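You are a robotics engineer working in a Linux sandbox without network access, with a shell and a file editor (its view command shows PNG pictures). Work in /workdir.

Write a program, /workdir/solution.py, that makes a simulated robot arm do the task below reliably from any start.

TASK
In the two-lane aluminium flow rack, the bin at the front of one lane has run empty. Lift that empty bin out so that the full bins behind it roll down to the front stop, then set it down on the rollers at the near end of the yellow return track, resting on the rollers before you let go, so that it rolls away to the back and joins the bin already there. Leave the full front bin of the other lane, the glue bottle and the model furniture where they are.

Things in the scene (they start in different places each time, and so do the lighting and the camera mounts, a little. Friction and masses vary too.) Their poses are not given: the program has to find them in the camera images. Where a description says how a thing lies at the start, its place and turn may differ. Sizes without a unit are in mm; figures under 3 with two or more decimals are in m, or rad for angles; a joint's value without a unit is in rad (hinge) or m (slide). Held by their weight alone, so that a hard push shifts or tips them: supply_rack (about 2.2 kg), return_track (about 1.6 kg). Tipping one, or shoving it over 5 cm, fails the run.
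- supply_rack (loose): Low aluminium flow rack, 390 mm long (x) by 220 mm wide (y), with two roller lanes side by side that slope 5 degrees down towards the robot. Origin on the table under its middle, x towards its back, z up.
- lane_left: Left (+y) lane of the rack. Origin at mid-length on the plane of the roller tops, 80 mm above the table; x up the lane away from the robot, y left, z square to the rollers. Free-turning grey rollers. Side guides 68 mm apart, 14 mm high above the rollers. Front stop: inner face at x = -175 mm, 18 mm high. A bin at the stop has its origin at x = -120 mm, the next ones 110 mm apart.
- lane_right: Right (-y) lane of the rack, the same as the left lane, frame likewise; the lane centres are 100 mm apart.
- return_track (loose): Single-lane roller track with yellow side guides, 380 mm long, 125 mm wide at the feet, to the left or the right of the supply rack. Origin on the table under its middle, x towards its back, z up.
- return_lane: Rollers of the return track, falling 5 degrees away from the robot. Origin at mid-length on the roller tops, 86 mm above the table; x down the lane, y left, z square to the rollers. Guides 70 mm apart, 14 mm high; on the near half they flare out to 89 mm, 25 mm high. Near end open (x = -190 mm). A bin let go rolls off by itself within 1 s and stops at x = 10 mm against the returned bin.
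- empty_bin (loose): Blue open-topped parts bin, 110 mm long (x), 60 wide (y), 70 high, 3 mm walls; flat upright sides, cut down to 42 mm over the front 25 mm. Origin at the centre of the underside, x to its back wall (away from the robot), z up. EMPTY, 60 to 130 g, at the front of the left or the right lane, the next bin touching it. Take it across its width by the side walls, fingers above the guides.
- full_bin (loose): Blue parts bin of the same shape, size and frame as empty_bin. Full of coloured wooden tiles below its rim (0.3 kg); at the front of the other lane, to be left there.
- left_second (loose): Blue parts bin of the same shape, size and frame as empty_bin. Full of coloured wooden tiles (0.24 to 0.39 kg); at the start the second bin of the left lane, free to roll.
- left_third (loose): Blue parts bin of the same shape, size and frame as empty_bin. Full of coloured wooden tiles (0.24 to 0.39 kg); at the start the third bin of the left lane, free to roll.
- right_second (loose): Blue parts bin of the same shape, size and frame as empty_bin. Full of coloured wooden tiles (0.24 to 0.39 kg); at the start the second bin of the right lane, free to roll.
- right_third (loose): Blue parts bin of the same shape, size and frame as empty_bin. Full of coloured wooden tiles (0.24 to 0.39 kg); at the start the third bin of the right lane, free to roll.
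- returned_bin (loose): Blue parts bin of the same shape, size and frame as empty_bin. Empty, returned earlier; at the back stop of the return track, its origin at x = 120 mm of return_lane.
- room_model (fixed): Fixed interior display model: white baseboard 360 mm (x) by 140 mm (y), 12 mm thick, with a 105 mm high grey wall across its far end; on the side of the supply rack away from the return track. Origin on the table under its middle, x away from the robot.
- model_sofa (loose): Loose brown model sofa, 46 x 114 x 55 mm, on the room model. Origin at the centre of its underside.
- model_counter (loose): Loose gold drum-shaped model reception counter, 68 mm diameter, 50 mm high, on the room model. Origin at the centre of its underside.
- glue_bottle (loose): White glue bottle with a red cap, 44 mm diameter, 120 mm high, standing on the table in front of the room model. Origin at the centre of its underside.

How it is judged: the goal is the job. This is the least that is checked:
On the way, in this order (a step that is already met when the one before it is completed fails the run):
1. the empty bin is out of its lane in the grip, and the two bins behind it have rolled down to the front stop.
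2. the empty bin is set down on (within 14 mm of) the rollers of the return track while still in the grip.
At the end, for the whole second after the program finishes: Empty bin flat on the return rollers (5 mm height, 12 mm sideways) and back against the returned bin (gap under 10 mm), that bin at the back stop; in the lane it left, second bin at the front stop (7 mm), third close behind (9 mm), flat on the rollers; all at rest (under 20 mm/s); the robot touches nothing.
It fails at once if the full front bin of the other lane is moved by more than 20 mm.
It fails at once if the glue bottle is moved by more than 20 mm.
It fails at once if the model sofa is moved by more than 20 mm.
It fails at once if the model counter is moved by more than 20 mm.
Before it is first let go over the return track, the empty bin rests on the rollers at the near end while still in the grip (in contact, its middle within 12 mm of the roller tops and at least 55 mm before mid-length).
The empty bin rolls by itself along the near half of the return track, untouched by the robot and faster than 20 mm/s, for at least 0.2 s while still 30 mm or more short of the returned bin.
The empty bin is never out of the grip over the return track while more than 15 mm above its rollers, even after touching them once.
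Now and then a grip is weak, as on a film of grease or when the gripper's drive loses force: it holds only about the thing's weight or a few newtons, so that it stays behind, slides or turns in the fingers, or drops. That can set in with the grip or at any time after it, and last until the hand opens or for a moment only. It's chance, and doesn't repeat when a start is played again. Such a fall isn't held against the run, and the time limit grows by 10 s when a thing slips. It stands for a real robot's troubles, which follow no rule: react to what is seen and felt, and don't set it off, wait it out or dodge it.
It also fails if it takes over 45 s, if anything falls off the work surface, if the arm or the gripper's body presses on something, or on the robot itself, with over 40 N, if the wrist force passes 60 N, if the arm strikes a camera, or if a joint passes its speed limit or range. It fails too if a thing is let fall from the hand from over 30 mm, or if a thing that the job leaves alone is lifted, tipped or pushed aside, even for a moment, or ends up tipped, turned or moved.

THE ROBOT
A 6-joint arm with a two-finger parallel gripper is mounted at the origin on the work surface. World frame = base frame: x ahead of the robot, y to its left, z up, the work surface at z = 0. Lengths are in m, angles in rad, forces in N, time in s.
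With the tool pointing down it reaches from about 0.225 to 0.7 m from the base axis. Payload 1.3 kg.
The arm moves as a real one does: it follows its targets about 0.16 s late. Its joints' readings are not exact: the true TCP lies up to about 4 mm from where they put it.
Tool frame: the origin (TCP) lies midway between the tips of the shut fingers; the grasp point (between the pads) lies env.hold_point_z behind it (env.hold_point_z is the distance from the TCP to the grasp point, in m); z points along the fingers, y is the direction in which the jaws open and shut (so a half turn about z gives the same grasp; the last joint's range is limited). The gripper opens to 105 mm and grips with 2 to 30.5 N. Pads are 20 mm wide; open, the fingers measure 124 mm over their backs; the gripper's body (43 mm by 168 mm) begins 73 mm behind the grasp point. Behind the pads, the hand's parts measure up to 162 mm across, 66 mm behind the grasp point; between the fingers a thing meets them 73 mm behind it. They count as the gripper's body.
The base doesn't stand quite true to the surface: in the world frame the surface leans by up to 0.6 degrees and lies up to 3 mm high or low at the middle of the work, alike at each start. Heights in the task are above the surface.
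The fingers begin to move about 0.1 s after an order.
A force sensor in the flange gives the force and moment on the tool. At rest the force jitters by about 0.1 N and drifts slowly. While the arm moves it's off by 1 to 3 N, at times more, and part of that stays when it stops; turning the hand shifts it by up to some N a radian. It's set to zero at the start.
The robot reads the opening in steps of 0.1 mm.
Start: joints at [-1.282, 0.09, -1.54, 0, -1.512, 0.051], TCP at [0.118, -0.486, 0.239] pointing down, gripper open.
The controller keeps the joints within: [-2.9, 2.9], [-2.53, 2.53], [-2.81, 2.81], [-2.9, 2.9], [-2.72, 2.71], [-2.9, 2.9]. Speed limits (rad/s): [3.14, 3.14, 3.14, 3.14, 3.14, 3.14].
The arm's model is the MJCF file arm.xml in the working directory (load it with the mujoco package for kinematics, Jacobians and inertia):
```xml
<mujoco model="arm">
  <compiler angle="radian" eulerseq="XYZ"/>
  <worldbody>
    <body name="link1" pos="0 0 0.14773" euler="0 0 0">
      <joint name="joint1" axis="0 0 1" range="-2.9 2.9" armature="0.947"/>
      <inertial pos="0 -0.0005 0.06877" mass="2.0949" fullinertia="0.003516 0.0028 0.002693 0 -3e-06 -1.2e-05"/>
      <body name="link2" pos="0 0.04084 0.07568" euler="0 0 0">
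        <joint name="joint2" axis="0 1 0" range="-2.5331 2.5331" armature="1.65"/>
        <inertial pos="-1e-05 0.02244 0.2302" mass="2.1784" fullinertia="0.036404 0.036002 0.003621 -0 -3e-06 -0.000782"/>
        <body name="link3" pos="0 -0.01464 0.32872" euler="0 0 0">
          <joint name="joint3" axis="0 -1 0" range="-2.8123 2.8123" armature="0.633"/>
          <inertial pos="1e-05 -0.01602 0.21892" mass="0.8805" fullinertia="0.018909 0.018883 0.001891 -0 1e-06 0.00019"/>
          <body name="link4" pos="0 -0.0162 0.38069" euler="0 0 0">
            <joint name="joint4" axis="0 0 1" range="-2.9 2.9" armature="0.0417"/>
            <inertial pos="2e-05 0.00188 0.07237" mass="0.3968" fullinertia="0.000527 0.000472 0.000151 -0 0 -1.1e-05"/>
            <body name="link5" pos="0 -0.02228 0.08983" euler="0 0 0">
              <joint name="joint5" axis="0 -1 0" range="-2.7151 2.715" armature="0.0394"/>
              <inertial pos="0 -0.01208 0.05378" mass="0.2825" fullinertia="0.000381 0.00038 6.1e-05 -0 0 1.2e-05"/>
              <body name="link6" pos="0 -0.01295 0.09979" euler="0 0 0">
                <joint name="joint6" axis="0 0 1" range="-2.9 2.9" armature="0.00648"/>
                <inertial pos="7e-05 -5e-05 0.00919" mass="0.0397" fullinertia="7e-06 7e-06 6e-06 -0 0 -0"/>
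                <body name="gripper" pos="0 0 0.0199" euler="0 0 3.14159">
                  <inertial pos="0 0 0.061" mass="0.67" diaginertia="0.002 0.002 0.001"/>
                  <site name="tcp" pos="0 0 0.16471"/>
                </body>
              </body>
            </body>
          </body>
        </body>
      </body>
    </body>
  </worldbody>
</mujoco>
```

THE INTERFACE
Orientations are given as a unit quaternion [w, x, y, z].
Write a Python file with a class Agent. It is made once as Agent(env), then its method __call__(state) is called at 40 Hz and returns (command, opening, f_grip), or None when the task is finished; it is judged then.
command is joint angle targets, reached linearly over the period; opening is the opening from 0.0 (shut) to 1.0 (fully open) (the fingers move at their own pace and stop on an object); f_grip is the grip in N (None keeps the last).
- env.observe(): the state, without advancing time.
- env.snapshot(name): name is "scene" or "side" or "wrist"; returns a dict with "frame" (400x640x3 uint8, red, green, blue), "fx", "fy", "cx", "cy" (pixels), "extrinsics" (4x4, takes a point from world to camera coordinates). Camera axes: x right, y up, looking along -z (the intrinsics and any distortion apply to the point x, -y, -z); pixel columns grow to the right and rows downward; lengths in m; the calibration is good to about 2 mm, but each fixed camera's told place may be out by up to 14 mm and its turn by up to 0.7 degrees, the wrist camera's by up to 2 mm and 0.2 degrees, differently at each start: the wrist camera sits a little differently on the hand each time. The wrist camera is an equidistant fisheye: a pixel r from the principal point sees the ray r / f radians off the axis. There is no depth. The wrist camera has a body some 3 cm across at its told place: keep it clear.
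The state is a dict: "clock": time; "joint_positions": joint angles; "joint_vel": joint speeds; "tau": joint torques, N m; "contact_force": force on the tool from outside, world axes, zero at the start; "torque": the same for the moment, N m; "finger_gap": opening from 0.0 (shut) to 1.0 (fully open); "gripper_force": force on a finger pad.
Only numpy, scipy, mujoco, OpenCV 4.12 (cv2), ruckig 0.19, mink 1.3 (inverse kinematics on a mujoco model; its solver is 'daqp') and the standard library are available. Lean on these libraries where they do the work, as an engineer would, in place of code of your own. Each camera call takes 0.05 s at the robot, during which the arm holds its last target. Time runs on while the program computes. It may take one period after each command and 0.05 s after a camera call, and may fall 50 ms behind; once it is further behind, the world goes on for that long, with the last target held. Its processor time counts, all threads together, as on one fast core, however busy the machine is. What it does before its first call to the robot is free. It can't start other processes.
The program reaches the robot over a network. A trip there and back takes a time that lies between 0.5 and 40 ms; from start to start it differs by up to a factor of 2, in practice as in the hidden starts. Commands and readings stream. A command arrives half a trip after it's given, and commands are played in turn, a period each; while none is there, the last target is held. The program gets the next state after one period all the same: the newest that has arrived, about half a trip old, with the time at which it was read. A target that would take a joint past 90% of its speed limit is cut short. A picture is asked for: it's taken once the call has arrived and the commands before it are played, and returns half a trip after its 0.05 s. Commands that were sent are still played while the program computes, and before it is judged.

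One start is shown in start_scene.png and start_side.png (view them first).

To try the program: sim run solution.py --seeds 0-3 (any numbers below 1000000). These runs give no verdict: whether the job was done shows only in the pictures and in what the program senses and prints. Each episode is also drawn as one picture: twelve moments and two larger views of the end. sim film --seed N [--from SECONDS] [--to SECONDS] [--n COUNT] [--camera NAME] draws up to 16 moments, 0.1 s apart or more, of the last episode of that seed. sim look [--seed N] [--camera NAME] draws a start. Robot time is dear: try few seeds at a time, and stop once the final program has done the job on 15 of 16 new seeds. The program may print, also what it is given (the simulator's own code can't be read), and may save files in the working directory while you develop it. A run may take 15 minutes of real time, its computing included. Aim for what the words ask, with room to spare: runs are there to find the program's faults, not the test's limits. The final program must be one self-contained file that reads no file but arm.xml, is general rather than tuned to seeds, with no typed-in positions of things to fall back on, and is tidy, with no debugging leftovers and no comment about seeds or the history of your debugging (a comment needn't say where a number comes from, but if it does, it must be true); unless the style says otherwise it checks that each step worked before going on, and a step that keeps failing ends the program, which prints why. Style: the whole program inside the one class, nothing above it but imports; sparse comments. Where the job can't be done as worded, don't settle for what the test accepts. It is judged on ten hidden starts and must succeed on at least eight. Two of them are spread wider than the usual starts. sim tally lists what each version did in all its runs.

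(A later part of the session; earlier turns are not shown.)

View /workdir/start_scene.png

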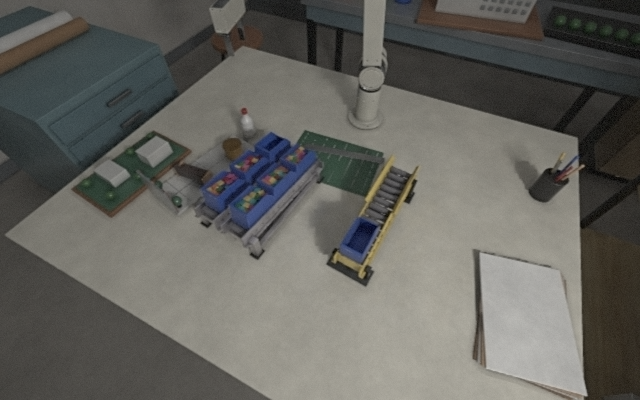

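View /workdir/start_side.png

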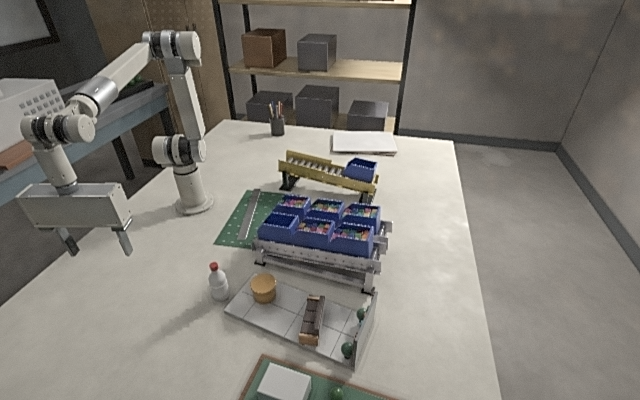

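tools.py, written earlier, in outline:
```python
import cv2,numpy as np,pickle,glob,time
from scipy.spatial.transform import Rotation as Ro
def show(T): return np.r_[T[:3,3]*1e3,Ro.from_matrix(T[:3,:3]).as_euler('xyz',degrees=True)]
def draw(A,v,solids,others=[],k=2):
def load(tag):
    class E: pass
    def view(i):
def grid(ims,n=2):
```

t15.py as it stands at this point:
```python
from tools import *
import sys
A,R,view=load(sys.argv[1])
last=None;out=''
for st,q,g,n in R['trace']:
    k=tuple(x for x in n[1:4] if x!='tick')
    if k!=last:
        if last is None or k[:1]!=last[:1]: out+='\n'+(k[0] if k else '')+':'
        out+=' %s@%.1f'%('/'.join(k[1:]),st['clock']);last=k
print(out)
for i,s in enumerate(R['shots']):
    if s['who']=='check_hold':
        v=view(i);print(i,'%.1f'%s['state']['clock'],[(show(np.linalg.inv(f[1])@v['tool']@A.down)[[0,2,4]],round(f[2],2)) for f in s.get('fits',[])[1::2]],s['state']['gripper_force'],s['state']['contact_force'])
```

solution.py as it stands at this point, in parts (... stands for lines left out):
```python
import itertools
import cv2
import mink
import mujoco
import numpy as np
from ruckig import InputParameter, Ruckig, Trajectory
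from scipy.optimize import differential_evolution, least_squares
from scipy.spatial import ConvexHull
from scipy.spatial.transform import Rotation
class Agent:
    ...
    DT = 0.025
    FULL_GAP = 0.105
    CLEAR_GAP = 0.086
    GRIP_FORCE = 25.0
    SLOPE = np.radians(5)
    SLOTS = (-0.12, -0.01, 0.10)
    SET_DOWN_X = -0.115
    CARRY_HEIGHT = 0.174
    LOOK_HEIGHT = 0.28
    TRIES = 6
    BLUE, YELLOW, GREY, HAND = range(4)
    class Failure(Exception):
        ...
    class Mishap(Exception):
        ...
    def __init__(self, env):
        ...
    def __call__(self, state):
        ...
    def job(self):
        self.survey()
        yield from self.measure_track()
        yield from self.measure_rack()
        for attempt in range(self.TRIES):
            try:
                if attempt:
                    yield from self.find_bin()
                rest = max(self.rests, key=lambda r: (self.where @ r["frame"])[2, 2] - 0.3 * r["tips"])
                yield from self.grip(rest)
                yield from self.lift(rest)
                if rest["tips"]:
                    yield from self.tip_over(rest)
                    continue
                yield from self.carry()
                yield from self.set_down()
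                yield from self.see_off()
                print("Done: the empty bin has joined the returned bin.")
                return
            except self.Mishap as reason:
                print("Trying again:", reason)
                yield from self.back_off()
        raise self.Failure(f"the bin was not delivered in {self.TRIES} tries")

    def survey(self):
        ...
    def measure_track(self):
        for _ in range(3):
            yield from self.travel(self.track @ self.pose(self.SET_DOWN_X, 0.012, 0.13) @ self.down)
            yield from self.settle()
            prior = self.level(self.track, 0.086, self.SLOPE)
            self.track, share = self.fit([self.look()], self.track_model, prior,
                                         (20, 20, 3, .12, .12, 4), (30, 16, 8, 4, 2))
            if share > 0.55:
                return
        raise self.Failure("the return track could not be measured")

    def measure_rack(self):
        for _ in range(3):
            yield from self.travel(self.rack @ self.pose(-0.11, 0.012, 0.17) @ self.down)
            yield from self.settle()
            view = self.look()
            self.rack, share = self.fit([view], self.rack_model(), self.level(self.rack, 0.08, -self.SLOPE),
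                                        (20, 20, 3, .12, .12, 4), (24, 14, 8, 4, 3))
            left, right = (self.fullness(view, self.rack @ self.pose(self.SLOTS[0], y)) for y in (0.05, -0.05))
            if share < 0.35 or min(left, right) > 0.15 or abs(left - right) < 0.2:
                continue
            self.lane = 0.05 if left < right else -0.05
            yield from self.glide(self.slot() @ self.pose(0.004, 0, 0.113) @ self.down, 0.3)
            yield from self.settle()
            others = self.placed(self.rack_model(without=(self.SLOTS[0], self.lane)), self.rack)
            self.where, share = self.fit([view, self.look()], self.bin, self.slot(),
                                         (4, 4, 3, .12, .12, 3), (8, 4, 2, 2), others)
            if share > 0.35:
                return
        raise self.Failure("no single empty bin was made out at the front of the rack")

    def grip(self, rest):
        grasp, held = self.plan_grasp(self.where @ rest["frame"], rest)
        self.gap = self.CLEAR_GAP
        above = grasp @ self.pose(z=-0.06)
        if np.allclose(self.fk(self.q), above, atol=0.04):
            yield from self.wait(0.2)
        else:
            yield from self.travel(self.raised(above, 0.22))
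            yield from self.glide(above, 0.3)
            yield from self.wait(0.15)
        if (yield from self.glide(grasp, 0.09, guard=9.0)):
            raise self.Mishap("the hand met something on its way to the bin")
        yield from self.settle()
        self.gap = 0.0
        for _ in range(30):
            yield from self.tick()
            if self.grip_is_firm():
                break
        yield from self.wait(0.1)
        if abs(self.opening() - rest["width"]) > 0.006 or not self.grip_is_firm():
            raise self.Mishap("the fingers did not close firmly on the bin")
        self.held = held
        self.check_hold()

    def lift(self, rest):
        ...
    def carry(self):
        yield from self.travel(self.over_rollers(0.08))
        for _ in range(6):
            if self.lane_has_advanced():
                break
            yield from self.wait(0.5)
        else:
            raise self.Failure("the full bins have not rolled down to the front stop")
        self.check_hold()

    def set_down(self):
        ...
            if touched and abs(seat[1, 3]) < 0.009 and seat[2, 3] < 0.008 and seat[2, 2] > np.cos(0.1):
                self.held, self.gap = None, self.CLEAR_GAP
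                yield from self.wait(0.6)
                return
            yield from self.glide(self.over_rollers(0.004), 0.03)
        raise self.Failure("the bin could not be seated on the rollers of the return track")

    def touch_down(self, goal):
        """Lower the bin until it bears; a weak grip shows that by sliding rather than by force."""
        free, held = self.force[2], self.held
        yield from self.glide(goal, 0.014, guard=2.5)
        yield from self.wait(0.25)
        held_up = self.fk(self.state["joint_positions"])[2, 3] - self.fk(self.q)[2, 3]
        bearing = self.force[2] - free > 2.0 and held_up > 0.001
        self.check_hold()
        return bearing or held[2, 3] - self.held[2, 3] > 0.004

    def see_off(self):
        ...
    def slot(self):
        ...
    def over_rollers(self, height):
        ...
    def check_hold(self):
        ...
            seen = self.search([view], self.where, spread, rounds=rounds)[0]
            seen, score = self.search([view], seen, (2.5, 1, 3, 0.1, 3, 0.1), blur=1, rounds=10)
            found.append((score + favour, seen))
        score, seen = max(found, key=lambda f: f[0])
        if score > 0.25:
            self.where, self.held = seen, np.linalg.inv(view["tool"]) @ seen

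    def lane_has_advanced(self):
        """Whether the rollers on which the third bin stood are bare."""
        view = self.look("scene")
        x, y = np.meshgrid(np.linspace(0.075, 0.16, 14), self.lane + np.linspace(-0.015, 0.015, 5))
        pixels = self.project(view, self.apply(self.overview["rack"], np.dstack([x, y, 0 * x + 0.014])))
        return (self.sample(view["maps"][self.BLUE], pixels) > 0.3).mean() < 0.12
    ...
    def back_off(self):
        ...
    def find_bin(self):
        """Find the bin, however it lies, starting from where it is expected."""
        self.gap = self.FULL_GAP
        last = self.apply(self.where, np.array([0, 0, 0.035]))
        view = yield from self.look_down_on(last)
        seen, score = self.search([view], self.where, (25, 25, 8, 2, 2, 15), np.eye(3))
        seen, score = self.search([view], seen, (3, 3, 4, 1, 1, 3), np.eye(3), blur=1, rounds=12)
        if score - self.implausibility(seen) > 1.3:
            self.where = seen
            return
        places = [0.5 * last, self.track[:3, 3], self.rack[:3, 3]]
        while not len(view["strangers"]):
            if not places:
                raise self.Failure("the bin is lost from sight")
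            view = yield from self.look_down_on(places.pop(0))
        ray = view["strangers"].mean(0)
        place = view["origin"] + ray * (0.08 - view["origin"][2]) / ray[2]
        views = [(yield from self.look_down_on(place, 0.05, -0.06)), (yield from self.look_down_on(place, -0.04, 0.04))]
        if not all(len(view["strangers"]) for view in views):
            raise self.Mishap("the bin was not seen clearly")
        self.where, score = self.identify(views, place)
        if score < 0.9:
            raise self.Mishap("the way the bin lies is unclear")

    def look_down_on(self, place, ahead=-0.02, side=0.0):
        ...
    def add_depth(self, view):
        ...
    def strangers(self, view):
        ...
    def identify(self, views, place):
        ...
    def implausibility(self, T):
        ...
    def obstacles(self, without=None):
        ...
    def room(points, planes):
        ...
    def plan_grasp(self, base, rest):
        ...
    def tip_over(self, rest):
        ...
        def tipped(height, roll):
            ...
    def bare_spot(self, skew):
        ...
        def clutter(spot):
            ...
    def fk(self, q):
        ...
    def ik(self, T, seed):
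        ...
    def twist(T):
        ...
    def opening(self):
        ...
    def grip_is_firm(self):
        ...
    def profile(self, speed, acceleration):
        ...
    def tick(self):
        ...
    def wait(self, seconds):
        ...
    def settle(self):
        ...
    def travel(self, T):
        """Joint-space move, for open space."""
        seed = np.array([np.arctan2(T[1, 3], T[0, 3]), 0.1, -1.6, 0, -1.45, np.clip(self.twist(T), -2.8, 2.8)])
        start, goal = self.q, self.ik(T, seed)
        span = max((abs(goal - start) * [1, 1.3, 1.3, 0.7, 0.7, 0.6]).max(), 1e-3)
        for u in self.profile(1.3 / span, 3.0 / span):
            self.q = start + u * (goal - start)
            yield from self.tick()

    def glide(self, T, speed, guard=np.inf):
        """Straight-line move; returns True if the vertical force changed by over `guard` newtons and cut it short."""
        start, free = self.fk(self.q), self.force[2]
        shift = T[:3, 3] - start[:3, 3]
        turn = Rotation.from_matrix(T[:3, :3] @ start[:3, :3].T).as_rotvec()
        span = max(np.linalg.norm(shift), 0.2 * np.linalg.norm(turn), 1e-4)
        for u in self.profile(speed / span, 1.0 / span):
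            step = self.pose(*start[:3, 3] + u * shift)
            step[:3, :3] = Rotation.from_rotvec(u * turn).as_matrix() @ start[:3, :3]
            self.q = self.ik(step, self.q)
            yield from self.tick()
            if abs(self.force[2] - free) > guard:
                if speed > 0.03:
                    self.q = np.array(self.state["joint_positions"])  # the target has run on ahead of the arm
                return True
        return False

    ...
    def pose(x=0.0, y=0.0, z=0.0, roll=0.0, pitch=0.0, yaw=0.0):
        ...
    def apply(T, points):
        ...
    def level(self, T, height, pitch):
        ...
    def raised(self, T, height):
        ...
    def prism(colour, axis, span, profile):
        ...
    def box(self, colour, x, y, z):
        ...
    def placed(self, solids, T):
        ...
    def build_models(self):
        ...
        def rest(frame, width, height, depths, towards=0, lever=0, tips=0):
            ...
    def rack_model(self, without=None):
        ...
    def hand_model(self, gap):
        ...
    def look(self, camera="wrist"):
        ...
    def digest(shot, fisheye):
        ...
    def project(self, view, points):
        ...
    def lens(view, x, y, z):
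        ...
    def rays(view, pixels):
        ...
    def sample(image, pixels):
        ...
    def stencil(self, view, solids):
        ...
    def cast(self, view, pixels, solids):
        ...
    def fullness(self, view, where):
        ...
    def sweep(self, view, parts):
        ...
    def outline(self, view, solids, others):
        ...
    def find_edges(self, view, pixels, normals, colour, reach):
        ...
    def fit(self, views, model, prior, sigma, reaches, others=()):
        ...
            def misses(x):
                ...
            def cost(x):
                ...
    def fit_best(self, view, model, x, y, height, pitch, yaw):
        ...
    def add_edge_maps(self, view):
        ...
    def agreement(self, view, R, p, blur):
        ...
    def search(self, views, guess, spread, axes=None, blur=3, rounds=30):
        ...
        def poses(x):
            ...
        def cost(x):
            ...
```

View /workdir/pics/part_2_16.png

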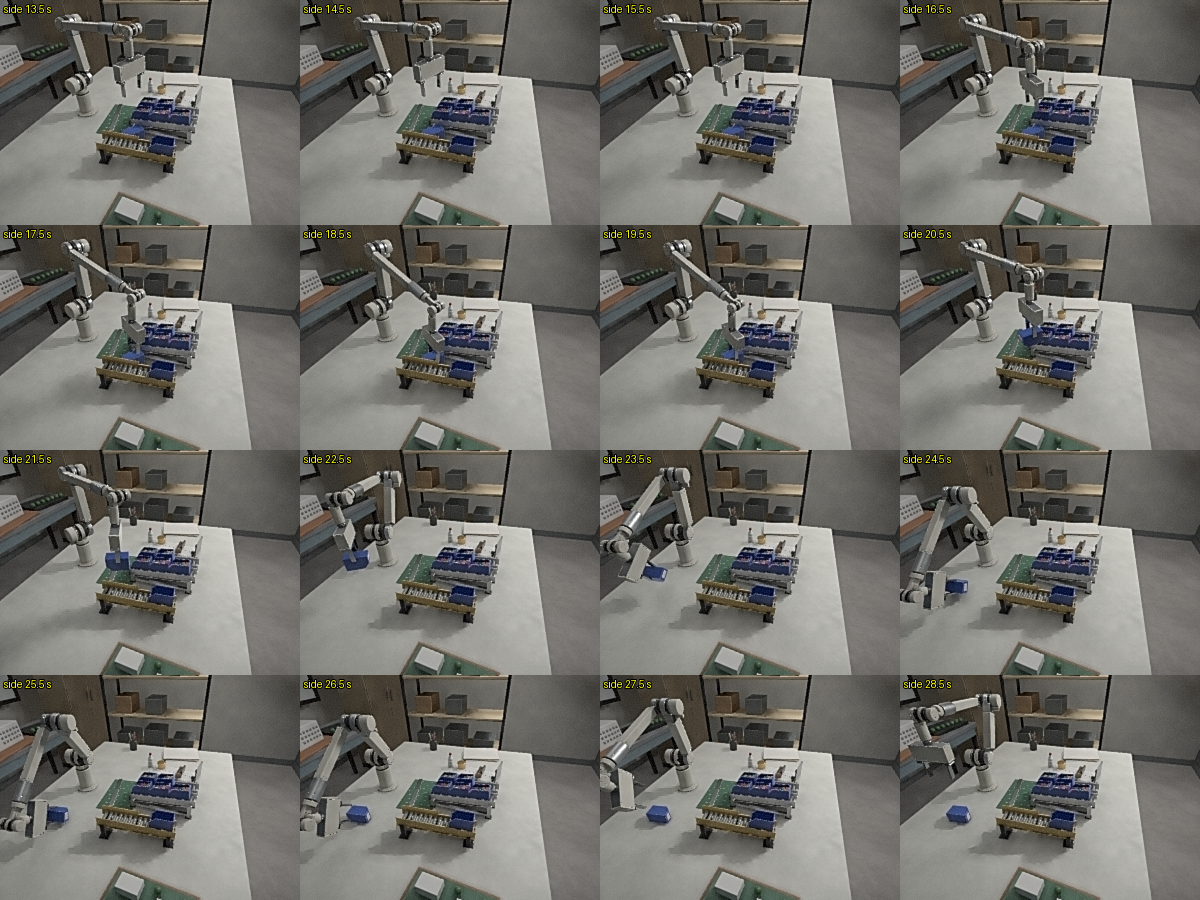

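```bash
cd /workdir; python - <<'E'
s=open('solution.py').read()
def between(a,b,new):
    global s
    i=s.index(a);j=s.index(b);s=s[:i]+new+s[j:]
def rep(a,b):
    global s
    assert s.count(a)==1,(a,s.count(a));s=s.replace(a,b)
rep('''        span = max((abs(goal - start) * [1, 1.3, 1.3, 0.7, 0.7, 0.6]).max(), 1e-3)
        for u in self.profile(1.3 / span, 3.0 / span):
''','''        span = max((abs(goal - start) * [1, 1.2, 1.2, 0.75, 0.75, 0.75]).max(), 1e-3)
        speed, acceleration = (1.7, 6.0) if self.held is None else (1.3, 3.0)
        for u in self.profile(speed / span, acceleration / span):
''')
rep("self.profile(speed / span, 1.0 / span)","self.profile(speed / span, (2.0 if self.held is None else 1.0) / span)")
rep('''        if score - self.implausibility(seen) > 1.3:
''','''        if score - self.implausibility(seen) > (1.3 if seen[2, 2] > 0.7 else 1.0):  # upright, it shows more edges
''')
between("        for _ in range(3):\n            self.where, score = self.search([self.look()], home","    def slot(",'''        sightings = 0
        for _ in range(5):
            self.where, score = self.search([self.look()], home, (40, 8, 3, 1, 1, 6))
            arrived = score > 0.3 and np.linalg.norm((self.where - home)[:2, 3]) < 0.01
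            sightings = sightings + 1 if arrived else 0
            if sightings == 2:
                return
            yield from self.wait(0.7)
        raise self.Mishap("the bin has not rolled up to the returned bin")

''')
rep('''            yield from self.glide(above, 0.3)
            yield from self.wait(0.15)
''','''            yield from self.glide(above, 0.3)
            yield from self.wait(0.25)
''')
open('solution.py','w').write(s)
s=open('devtail.py').read()
s=s.replace("        x=''\n","        x=''\n        if who=='see_off': x=show(np.linalg.inv(s.track)@T)\n")
s=s.replace("    def touch_down(","""    def check_hold(s):
        super().check_hold();g=show(np.linalg.inv(s.held)@s.down)[[0,2,4]];Fg=s.state['gripper_force']
        if Fg<20 or (abs(g-[4,38,0])>[4,4,4]).any(): print('%.2f hold'%s.state['clock'],g,'Fg %.1f'%Fg)
    def touch_down(""").replace("QUIET=(","QUIET=('check_hold',",1)
open('devtail.py','w').write(s)
E
cat > t16.py <<'E'
from tools import *
for f in sorted(glob.glob('d/r*.pkl')):
  A,R,view=load(f[3:-4]);sc=[i for i,s in enumerate(R['shots']) if s.get('who')=='lane_has_advanced']
  if not sc: continue
  A.overview=view(0);A.overview['rack']=max([f for f in R['shots'][0]['fits']],key=lambda f:f[2])[1];o=[]
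  for i in [0]+sc:
    v=view(i);x, y = np.meshgrid(np.linspace(0.075, 0.16, 14), A.lane + np.linspace(-0.015, 0.015, 5))
    o.append((A.sample(v["maps"][0], A.project(v, A.apply(A.overview["rack"], np.dstack([x, y, 0 * x + 0.014])))) > 0.3).mean())
  i=[i for i,s in enumerate(R['shots']) if s.get('who')=='measure_rack'][0];v=view(i)
  print(f,np.array(o),'fullness',np.array([A.fullness(v,A.rack@A.pose(-.12,y)) for y in(.05,-.05)]))
E
python t16.py
run(){ (cat solution.py devtail.py inj.py; echo "KINDS=['$2']") > dev.py; sim run dev.py --seeds $1 | grep -vE "printed|1 run"; }; run 16 gap; run 11 top; run 13 gap; run 15 flare
(cat solution.py devtail.py; echo "
SUFFIX='w'
def inject(s,r): return (r[0],r[1],2.0) if 'carry' in s.names or 'set_down' in s.names else r") > dev.py; sim run dev.py --seeds 18
```

```text
d/r07462.pkl [0.67 0.  ] fullness [0.8 0. ]
d/r24050i.pkl [0.67 0.   0.  ] fullness [0.81 0.  ]
d/r24695i.pkl [0.67 0.  ] fullness [0.   0.77]
d/r42482i.pkl [0.69 0.   0.  ] fullness [0.   0.81]
d/r42585i.pkl [0.8 0. ] fullness [0.   0.77]
d/r50678i.pkl [0.83 0.  ] fullness [0.   0.77]
d/r59521i.pkl [0.59 0.  ] fullness [0.  0.8]
d/r66415.pkl [0.6 0. ] fullness [0.   0.81]
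seed 16: stopped at 45.00 s: out of time (45.0 s, 2.55 s of it while the program computed)
  peaks (forces smoothed over 0.04 s; joint_speed as a share of its limit): {'wrist_N': 10.55, 'joint_speed': 0.72}
    tag 50678
    INJECT gap 8.27
    8.74 hold [ 4.7 39.8 -0.6] Fg 0.0
    Trying again: the bin has slipped out of the fingers
    10.89 #10 find_bin [ 386.6 -284.5  188.2   -1.1    4.5   19.8] -0.81 
    10.89 #10 find_bin [ 385.8 -281.   189.4    0.     5.    21.6] -0.82 
    12.72 #12 identify [ 374.6 -178.9   91.  -176.4   29.1 -134.9] 1.00
    17.33 hold [ 4. 16.  0.] Fg 24.8
    18.07 hold [ 4. 16.  0.] Fg 24.8
    19.42 hold [ 4. 16.  0.] Fg 24.8
    25.62 #16 find_bin [  15.2 -353.7   37.5   89.3    2.   177.5] 1.01 
    25.62 #16 find_bin [  14.  -350.7   36.7   88.3    2.8  176.7] 1.00 
    36.91 #20 find_bin [  28.7 -313.7    7.8   -0.3   -1.3 -169.2] 1.50 
    36.91 #20 find_bin [  29.1 -310.5    3.8   -1.3   -1.3 -170.8] 1.33 
    44.60 hold [  3.   42.5 -20.5] Fg 24.7
seed 16 drawn, picture: /workdir/pics/film_29_16.png
seed 11: ran (16.76 s, 1.88 s of it while the program computed)
  peaks (forces smoothed over 0.04 s; joint_speed as a share of its limit): {'wrist_N': 4.84, 'joint_speed': 0.54}
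    tag 80675
    INJECT top 8.23
    8.53 hold [ 5.2 39.8 -0.2] Fg 0.0
    Trying again: the bin has slipped out of the fingers
    10.57 #8 find_bin [460.3  27.  174.1  -0.9  -3.2  -6.3] -0.99 
    10.57 #8 find_bin [461.8  26.  171.9  -1.2  -3.2  -7. ] -1.07 
    14.01 #11 identify [ 45.4 119.9  -5.1   2.5  -0.3  -8.2] 1.44
    Stopped: the bin lies where the hand can't take it
seed 11 drawn, picture: /workdir/pics/film_30_11.png
seed 13: ran (15.82 s, 1.86 s of it while the program computed)
  peaks (forces smoothed over 0.04 s; joint_speed as a share of its limit): {'wrist_N': 5.3, 'joint_speed': 0.53}
    tag 24695
    INJECT gap 8.58
    9.03 hold [ 4.4 38.1 -0.2] Fg 0.0
    Trying again: the bin has slipped out of the fingers
    11.02 #10 find_bin [ 518.1 -261.1  185.9    0.9    3.5    2.4] -1.89 
    11.02 #10 find_bin [ 520.7 -258.8  189.7   -0.     4.1    3.9] -1.78 
    13.16 #12 identify [ 550.7 -149.1   34.3  -87.6   -1.8  -12.8] 1.21
    Stopped: the bin lies where the hand can't take it
seed 13 drawn, picture: /workdir/pics/film_31_13.png
seed 15: ran (40.84 s, 2.42 s of it while the program computed)
  peaks (forces smoothed over 0.04 s; joint_speed as a share of its limit): {'wrist_N': 13.3, 'joint_speed': 0.72}
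    tag 42585
    INJECT flare 8.98
    9.26 hold [ 4.3 39.1 -0.5] Fg 0.0
    Trying again: the bin has slipped out of the fingers
    11.93 #10 find_bin [433.9 250.8 167.5   1.6   2.8  -4. ] 0.71 
    11.93 #10 find_bin [436.1 247.4 164.2   0.8   1.8  -2.8] 0.61 
    14.02 #12 identify [445.2 201.3 124.4 -78.1   4.7  -2.9] 1.44
    26.53 #16 find_bin [ -10.7  314.7    7.9    0.4    0.7 -178.5] 1.57 
    26.53 #16 find_bin [ -12.1  312.5    3.9    0.5   -0.3 -178.7] 1.41 
    30.12 hold [ 6.7 42.6 -0.8] Fg 25.0
    30.85 hold [ 6.6 42.6 -0.6] Fg 25.0
    32.23 hold [ 6.5 42.5 -0.5] Fg 25.0
    34.12 hold [ 6.2 42.9 -1.1] Fg 25.0
    35.29 hold [ 6.2 43.  -1.1] Fg 25.0
    36.42 hold [ 6.6 42.8 -1.8] Fg 24.9
    36.42 touch True [-114.5    0.8    0.9    0.     0.4    0.2]
    38.64 #24 see_off [531.  235.9  81.9  -0.2   4.   -3.1] 0.63 [13.1  1.2 -3.  -0.2 -1.  -0. ]
    39.40 #25 see_off [531.  236.1  81.8  -0.    4.   -3.5] 0.62 [13.1  1.3 -3.  -0.  -1.  -0.5]
    Done: the empty bin has joined the returned bin.
seed 15 drawn, picture: /workdir/pics/film_32_15.png
seed 18: ran (16.09 s, 0.72 s of it while the program computed)
  peaks (forces smoothed over 0.04 s; joint_speed as a share of its limit): {'wrist_N': 5.67, 'joint_speed': 0.54}
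  printed:
    tag 79957
    2.33 #2 measure_track [578.5 203.   86.3   0.    5.    0.5] 0.89 
    3.67 #3 measure_rack [569.6 -93.3  83.    0.2  -5.   -8.1] 0.80 
    4.66 #4 measure_rack [458.1 -27.4  72.6   0.2  -5.1  -8. ] 0.83 
    9.38 hold [ 4.2 38.9 -0.3] Fg 2.0
    10.53 hold [ 4.3 39.  -0.3] Fg 2.0
    11.66 hold [ 4.5 38.2 -0.9] Fg 2.0
    11.66 touch True [-114.5    0.6    1.2   -0.2    0.4   -0.1]
    13.92 #12 see_off [587.4 203.1  83.2  -0.5   4.6   3.8] 0.65 [ 9.1 -0.  -2.3 -0.9 -0.4  3.2]
    14.68 #13 see_off [587.8 203.2  82.6  -0.5   4.    3.7] 0.66 [ 9.6  0.1 -2.8 -0.8 -0.9  3.1]
    Done: the empty bin has joined the returned bin.
seed 18 drawn, picture: /workdir/pics/film_33_18.png
1 run
```

```bash
cd /workdir; cat solution.py devtail.py > dev.py; sim run dev.py --seeds 100-111 | grep -vE "printed|drawn"
```

```text
seed 100: ran (16.37 s, 0.65 s of it while the program computed)
  peaks (forces smoothed over 0.04 s; joint_speed as a share of its limit): {'wrist_N': 8.03, 'joint_speed': 0.54}
    tag 08882
    2.45 #2 measure_track [571.1 295.1  81.8   0.1   4.9   6.1] 0.92 
    3.82 #3 measure_rack [599.8 -14.7  81.8   0.1  -5.1  -8.6] 0.70 
    4.96 #4 measure_rack [474.9 -46.1  71.4   0.3  -5.1  -8.9] 0.68 
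    11.95 touch True [-113.     1.     4.9    0.1   -0.4    0.2]
    14.23 #12 see_off [585.1 294.9  78.6   0.    4.7   5.5] 0.69 [14.1 -1.7 -2.  -0.1 -0.2 -0.6]
    15.00 #13 see_off [584.3 294.5  79.9  -0.5   4.5   5.3] 0.69 [13.2 -2.  -0.7 -0.6 -0.4 -0.8]
    Done: the empty bin has joined the returned bin.
seed 101: ran (15.8 s, 0.68 s of it while the program computed)
  peaks (forces smoothed over 0.04 s; joint_speed as a share of its limit): {'wrist_N': 7.08, 'joint_speed': 0.53}
    tag 17944
    1.85 #2 measure_track [ 532.4 -233.8   85.5    0.     4.9   -2.6] 0.94 
    3.23 #3 measure_rack [568.8  83.7  81.6   0.3  -5.1   0.9] 0.67 
    4.20 #4 measure_rack [448.7 131.3  71.6   0.3  -5.1  -0.3] 0.77 
    11.38 touch True [-114.1   -1.3    3.    -0.1   -0.4    0.2]
    13.68 #12 see_off [ 543.4 -234.2   81.8   -0.3    4.    -7.1] 0.71 [11.3  0.1 -2.8  0.1 -1.  -4.5]
    14.44 #13 see_off [ 543.  -234.4   81.7   -0.3    4.3   -7. ] 0.71 [10.9 -0.1 -2.9  0.  -0.6 -4.4]
    Done: the empty bin has joined the returned bin.
seed 102: ran (15.67 s, 0.69 s of it while the program computed)
  peaks (forces smoothed over 0.04 s; joint_speed as a share of its limit): {'wrist_N': 7.15, 'joint_speed': 0.52}
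    tag 70428
    1.80 #2 measure_track [ 591.2 -329.    81.8    0.1    5.     0.5] 0.89 
    3.24 #3 measure_rack [560.   10.5  79.7   0.2  -5.1  -4.1] 0.58 
    4.25 #4 measure_rack [437.7 -30.4  68.9   0.4  -5.1  -4.9] 0.69 
    11.26 touch True [-113.    -0.9    4.8   -0.1    0.2    0.1]
    13.54 #12 see_off [ 604.  -330.3   78.1   -0.3    4.8    1.3] 0.66 [13.  -1.4 -2.6 -0.4 -0.2  0.8]
    14.31 #13 see_off [ 604.4 -331.    78.4   -0.4    5.     1.4] 0.68 [13.4 -2.1 -2.3 -0.6 -0.   0.9]
    Done: the empty bin has joined the returned bin.
seed 103: ran (16.42 s, 0.68 s of it while the program computed)
  peaks (forces smoothed over 0.04 s; joint_speed as a share of its limit): {'wrist_N': 6.8, 'joint_speed': 0.54}
    tag 92673
    2.48 #2 measure_track [601.6 292.6  82.4   0.1   5.    2.3] 0.84 
    3.87 #3 measure_rack [595.  -23.1  81.    0.1  -5.1   5.5] 0.67 
    4.86 #4 measure_rack [481.2 -84.4  70.    0.2  -5.1   5.4] 0.65 
    12.00 touch True [-114.     1.2    3.7   -0.1    0.3   -0.1]
    14.28 #12 see_off [615.6 290.9  78.8  -0.5   4.    1.5] 0.69 [14.2 -2.2 -2.3 -0.5 -1.  -0.8]
    15.05 #13 see_off [615.9 291.1  78.3  -0.3   4.    1.4] 0.70 [14.5 -2.1 -2.8 -0.3 -1.  -0.8]
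    Done: the empty bin has joined the returned bin.
seed 104: ran (16.16 s, 0.72 s of it while the program computed)
  peaks (forces smoothed over 0.04 s; joint_speed as a share of its limit): {'wrist_N': 7.06, 'joint_speed': 0.54}
    tag 16968
    2.46 #2 measure_track [521.2 308.   84.1   0.    5.   -1.8] 0.77 
    3.82 #3 measure_rack [595.   -3.3  81.6   0.2  -5.1  -7.1] 0.71 
    4.78 #4 measure_rack [482.4  61.1  70.7   0.2  -5.2  -7.5] 0.83 
    11.75 touch True [-114.     1.3    2.4    0.1   -0.1   -0.1]
    13.97 #12 see_off [534.  308.8  80.    0.3   4.   -3.7] 0.67 [13.1  1.2 -3.   0.4 -0.9 -2. ]
    14.74 #13 see_off [533.7 308.7  80.    0.3   4.   -4. ] 0.68 [12.8  1.1 -3.   0.5 -1.  -2.2]
    Done: the empty bin has joined the returned bin.
seed 105: ran (15.87 s, 0.72 s of it while the program computed)
  peaks (forces smoothed over 0.04 s; joint_speed as a share of its limit): {'wrist_N': 6.77, 'joint_speed': 0.53}
    tag 33919
    1.77 #2 measure_track [ 537.7 -263.9   85.2   -0.     5.     0.1] 0.74 
    3.26 #3 measure_rack [575.2 114.3  81.2   0.2  -5.1  -0.4] 0.64 
    4.27 #4 measure_rack [455.6  65.6  70.    0.5  -5.1  -1.1] 0.71 
    11.44 touch True [-113.1   -1.1    2.8   -0.2    0.1   -0.1]
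    13.71 #12 see_off [ 550.7 -264.7   81.7   -0.4    4.     1.4] 0.68 [13.2 -0.9 -2.3 -0.5 -1.   1.2]
    14.47 #13 see_off [ 550.6 -264.9   81.2   -0.4    4.5    1.4] 0.69 [13.2 -1.  -2.9 -0.5 -0.5  1.3]
    Done: the empty bin has joined the returned bin.
seed 106: ran (16.4 s, 0.68 s of it while the program computed)
  peaks (forces smoothed over 0.04 s; joint_speed as a share of its limit): {'wrist_N': 6.64, 'joint_speed': 0.54}
    tag 44267
    2.46 #2 measure_track [589.4 300.4  84.6  -0.    5.   -5.6] 0.80 
    3.87 #3 measure_rack [631.3 -35.7  82.5   0.1  -5.1  -1.3] 0.70 
    4.85 #4 measure_rack [511.4 -82.8  72.2   0.3  -5.1  -1.7] 0.68 
    12.03 touch True [-114.     1.     1.9    0.     0.1   -0.1]
    14.28 #12 see_off [603.3 302.8  80.4   0.4   4.   -6.1] 0.65 [13.9  3.8 -3.   0.5 -1.  -0.5]
    15.03 #13 see_off [603.4 301.4  80.4   0.1   4.   -6. ] 0.61 [14.2  2.4 -3.   0.1 -1.  -0.4]
    Done: the empty bin has joined the returned bin.
seed 107: ran (15.22 s, 0.62 s of it while the program computed)
  peaks (forces smoothed over 0.04 s; joint_speed as a share of its limit): {'wrist_N': 2.5, 'joint_speed': 0.65}
    tag 47565
    1.65 #2 measure_track [ 488.9 -406.5   85.4    0.     5.     7.6] 0.81 
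    2.99 #3 measure_rack [ 562.3 -116.4   80.9    0.2   -5.1    3.4] 0.62 
    3.90 #4 measure_rack [440.4 -74.3  72.1   0.3  -5.1   2.2] 0.80 
    10.97 touch True [-114.1   -0.5    3.1   -0.     0.1    0.2]
    13.10 #12 see_off [ 501.  -403.7   82.2   -0.4    4.9    5.3] 0.72 [12.6  1.2 -2.1 -0.3 -0.1 -2.3]
    13.86 #13 see_off [ 501.9 -403.5   81.4    0.4    5.     5.5] 0.70 [13.6  1.3 -2.8  0.5 -0.  -2. ]
    Done: the empty bin has joined the returned bin.
seed 108: ran (15.4 s, 0.68 s of it while the program computed)
  peaks (forces smoothed over 0.04 s; joint_speed as a share of its limit): {'wrist_N': 6.67, 'joint_speed': 0.6}
    tag 55324
    1.66 #2 measure_track [ 534.6 -343.3   80.5    0.     5.     5.4] 0.90 
    3.07 #3 measure_rack [602.8 -23.2  80.5   0.2  -5.1  -3.4] 0.70 
    4.06 #4 measure_rack [486.4  33.4  70.5   0.2  -5.1  -4.4] 0.89 
    10.99 touch True [-113.1   -1.6    6.7   -0.4   -0.4   -0.1]
    13.22 #12 see_off [ 546.8 -340.2   80.5    0.6    4.7    5.2] 0.67 [12.4  1.9  1.1  0.6 -0.3 -0.3]
    13.97 #13 see_off [ 547.3 -342.9   80.3   -1.     4.4    5.3] 0.65 [12.7 -0.9  0.9 -1.  -0.5 -0.1]
    Done: the empty bin has joined the returned bin.
seed 109: ran (16.33 s, 0.66 s of it while the program computed)
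  peaks (forces smoothed over 0.04 s; joint_speed as a share of its limit): {'wrist_N': 6.91, 'joint_speed': 0.54}
    tag 88846
    2.53 #2 measure_track [524.5 349.1  84.2   0.    5.   -0.6] 0.90 
    3.89 #3 measure_rack [556.2  89.7  81.3   0.2  -5.   -3.8] 0.68 
    4.85 #4 measure_rack [440.  147.1  70.6   0.2  -5.1  -3.8] 0.80 
    11.97 touch True [-114.6    1.1    1.1    0.2    0.2    0.3]
    14.21 #12 see_off [536.9 349.7  80.1  -0.6   4.9  -2.3] 0.68 [12.6  0.8 -3.  -0.5 -0.1 -1.7]
    14.97 #13 see_off [537.5 350.3  80.1   0.2   4.   -2.2] 0.70 [13.3  1.4 -3.   0.3 -1.  -1.6]
    Done: the empty bin has joined the returned bin.
seed 110: ran (16.52 s, 0.68 s of it while the program computed)
  peaks (forces smoothed over 0.04 s; joint_speed as a share of its limit): {'wrist_N': 6.63, 'joint_speed': 0.54}
    tag 73109
    2.48 #2 measure_track [554.2 343.3  85.1   0.1   5.    2.8] 0.77 
    3.87 #3 measure_rack [645.9   6.   82.7   0.2  -5.1  -0.7] 0.75 
    4.90 #4 measure_rack [526.3 -42.5  71.6   0.3  -5.1  -0.8] 0.72 
    12.17 touch True [-114.2    0.9    1.4    0.1   -0.1    0. ]
    14.40 #12 see_off [566.2 344.9  81.    0.2   4.9   1.5] 0.68 [12.4  1.  -3.   0.2 -0.1 -1.3]
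    15.16 #13 see_off [566.4 344.7  81.    0.1   4.6   1.4] 0.68 [12.6  0.8 -3.   0.2 -0.3 -1.4]
    Done: the empty bin has joined the returned bin.
seed 111: ran (16.29 s, 0.66 s of it while the program computed)
  peaks (forces smoothed over 0.04 s; joint_speed as a share of its limit): {'wrist_N': 5.86, 'joint_speed': 0.54}
    tag 58666
    2.43 #2 measure_track [604.  283.7  84.3   0.    5.    7. ] 0.92 
    3.80 #3 measure_rack [590.  -37.6  81.9   0.2  -5.1   2.1] 0.74 
    4.76 #4 measure_rack [468.5   7.5  71.2   0.2  -5.2   1.6] 0.90 
    11.89 touch True [-114.2    0.8    1.8   -0.    -0.4    0.2]
    14.16 #12 see_off [615.6 288.2  80.2  -0.5   4.    5.6] 0.66 [12.4  3.  -3.  -0.4 -1.  -1.4]
    14.93 #13 see_off [615.6 288.3  80.2  -0.4   4.    5.2] 0.66 [12.4  3.1 -3.  -0.3 -1.  -1.8]
    Done: the empty bin has joined the returned bin.
12 run
```

```bash
cd /workdir; python t15.py 47565 | tail -7; python - <<'E'
from tools import *
A,R,view=load('47565')
for st,q,g,n in R['trace'][::2]:
    if 9.8<st['clock']<11.3: print('%.2f'%st['clock'],A.fk(st['joint_positions'])[:3,3]*1e3,'%.1f'%(A.fk(q)[2,3]*1e3),st['contact_force'],'%.1f %.1f'%(st['finger_gap']*105,st['gripper_force']))
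for t in '08882 70428 55324 92673 17944 47565 88846'.split():
    A,R,view=load(t);v=view(2);o=[]
    for sz in(3,1,.6):
        T,s=A.fit([v],A.track_model,A.level(A.track,.086,A.SLOPE),(20,20,sz,.12,.12,4),(30,16,8,4,2));o.append((show(T@A.pose(-.115))[[0,1,2,5]],round(s,2)))
    print(t,*o,abs(R['shots'][2]['state']['joint_vel']).max())
E
```

View /workdir/pics/film_45_108.png

```text
: @13.9
5 5.7 [(array([ 5.62, 40.49, -0.63]), np.float64(0.36)), (array([ 6.  , 41.15, -0.87]), np.float64(0.35))] 24.886388182640076 [1.74 4.71 0.35]
6 6.4 [(array([ 5.28, 41.38, -1.08]), np.float64(0.51)), (array([ 5.28, 41.51, -1.12]), np.float64(0.52))] 24.999973475933075 [ 1.47  5.03 -1.65]
7 7.5 [(array([ 5.98, 41.96, -3.08]), np.float64(0.46)), (array([ 5.93, 41.92, -2.95]), np.float64(0.46))] 24.99967932701111 [ 2.6   4.05 -1.22]
9 8.8 [(array([ 5.2 , 41.8 , -3.39]), np.float64(0.49)), (array([ 5.2 , 41.85, -3.42]), np.float64(0.49))] 24.99941200017929 [ 1.4   4.15 -1.17]
10 9.9 [(array([ 4.9 , 41.31, -3.19]), np.float64(0.49)), (array([ 4.76, 41.01, -3.23]), np.float64(0.51))] 25.000505447387695 [ 1.33  5.64 -1.34]
11 11.0 [(array([ 4.81, 39.5 , -3.48]), np.float64(0.56)), (array([ 4.79, 39.46, -3.45]), np.float64(0.55))] 25.000385642051697 [2.53 5.26 3.04]
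9.85 [ 384.39 -420.17  145.75] 144.5 [ 1.34  5.49 -1.25] 59.8 25.0
9.90 [ 384.51 -420.36  145.07] 144.5 [ 0.91  5.3  -1.36] 59.8 25.0
9.95 [ 384.69 -420.56  144.96] 144.5 [ 1.33  5.64 -1.34] 59.8 25.0
10.12 [ 384.88 -420.7   144.79] 144.0 [ 1.81  5.38 -0.99] 59.8 25.0
10.18 [ 384.85 -420.67  144.73] 143.3 [ 1.86  5.4  -0.75] 59.8 25.0
10.22 [ 384.85 -420.64  144.62] 142.6 [ 1.98  5.51 -0.92] 59.8 25.0
10.28 [ 384.84 -420.64  144.39] 141.9 [ 1.52  5.22 -0.91] 59.8 25.0
10.32 [ 384.81 -420.61  144.05] 141.2 [ 1.39  5.31 -0.67] 59.8 25.0
10.38 [ 384.77 -420.57  143.45] 140.6 [ 1.53  5.19 -0.8 ] 59.8 25.0
10.43 [ 384.68 -420.52  142.68] 139.9 [ 1.18  5.15 -1.14] 59.8 25.0
10.47 [ 384.53 -420.52  141.86] 139.2 [ 1.37  4.73 -1.79] 59.8 25.0
10.53 [ 384.42 -420.5   141.07] 138.5 [ 1.34  5.38 -1.14] 59.8 25.0
10.57 [ 384.32 -420.51  140.32] 137.8 [ 1.4   5.24 -1.22] 59.8 25.0
10.62 [ 384.26 -420.51  139.61] 137.1 [ 1.63  5.26 -0.85] 59.8 25.0
10.68 [ 384.35 -420.63  139.21] 136.4 [2.3  5.03 0.69] 59.8 25.0
10.72 [ 384.59 -420.9   139.16] 136.0 [2.75 5.17 2.41] 59.8 25.0
10.78 [ 384.79 -421.11  139.03] 136.0 [2.53 5.66 3.3 ] 59.8 25.0
10.82 [ 384.89 -421.23  138.77] 136.0 [2.17 5.61 3.57] 59.8 25.0
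10.88 [ 384.83 -421.22  138.31] 136.0 [1.97 5.17 3.49] 59.8 25.0
10.93 [ 384.69 -421.21  137.85] 136.0 [2.46 4.54 3.53] 59.8 25.0
10.97 [ 384.54 -421.12  137.46] 136.0 [2.53 5.26 3.04] 59.8 25.0
11.15 [ 384.13 -420.84  136.56] 136.0 [2.81 5.24 2.71] 59.8 25.0
11.20 [ 384.06 -420.79  136.42] 136.0 [2.59 5.32 2.63] 59.8 25.0
11.25 [ 383.72 -420.48  135.71] 136.0 [ 2.56  5.01 -0.42] 63.5 0.0
08882 (array([457.17, 283.07,  91.67,   6.02]), np.float64(0.92)) (array([457.06, 283.45,  93.99,   6.09]), np.float64(0.79)) (array([457.25, 283.54,  94.64,   6.05]), np.float64(0.75)) 0.010002436894679953
70428 (array([ 476.43, -329.99,   91.99,    0.56]), np.float64(0.91)) (array([ 476.51, -329.94,   94.7 ,    0.41]), np.float64(0.95)) (array([ 476.58, -329.94,   95.12,    0.44]), np.float64(0.92)) 0.007392814719587491
55324 (array([ 420.6 , -354.11,   90.58,    5.44]), np.float64(0.89)) (array([ 419.18, -353.61,   93.95,    5.6 ]), np.float64(0.82)) (array([ 419.02, -353.53,   94.63,    5.58]), np.float64(0.74)) 0.0055545361120532925
92673 (array([487.09, 288.06,  92.42,   2.27]), np.float64(0.84)) (array([487.41, 288.38,  93.85,   2.16]), np.float64(0.74)) (array([487.64, 288.52,  94.6 ,   2.11]), np.float64(0.73)) 0.006378063757033571
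17944 (array([ 418.01, -228.57,   95.48,   -2.61]), np.float64(0.94)) (array([ 418.05, -228.56,   95.43,   -2.63]), np.float64(0.94)) (array([ 417.99, -228.54,   95.57,   -2.63]), np.float64(0.94)) 0.006379699224035806
47565 (array([ 375.3 , -421.66,   95.25,    7.58]), np.float64(0.81)) (array([ 375.26, -421.65,   95.49,    7.57]), np.float64(0.8)) (array([ 375.24, -421.63,   95.62,    7.57]), np.float64(0.79)) 0.00744313045656375
88846 (array([409.94, 350.22,  94.15,  -0.58]), np.float64(0.9)) (array([410.04, 350.3 ,  94.55,  -0.61]), np.float64(0.89)) (array([410.14, 350.37,  94.91,  -0.63]), np.float64(0.88)) 0.005512484376836883
```

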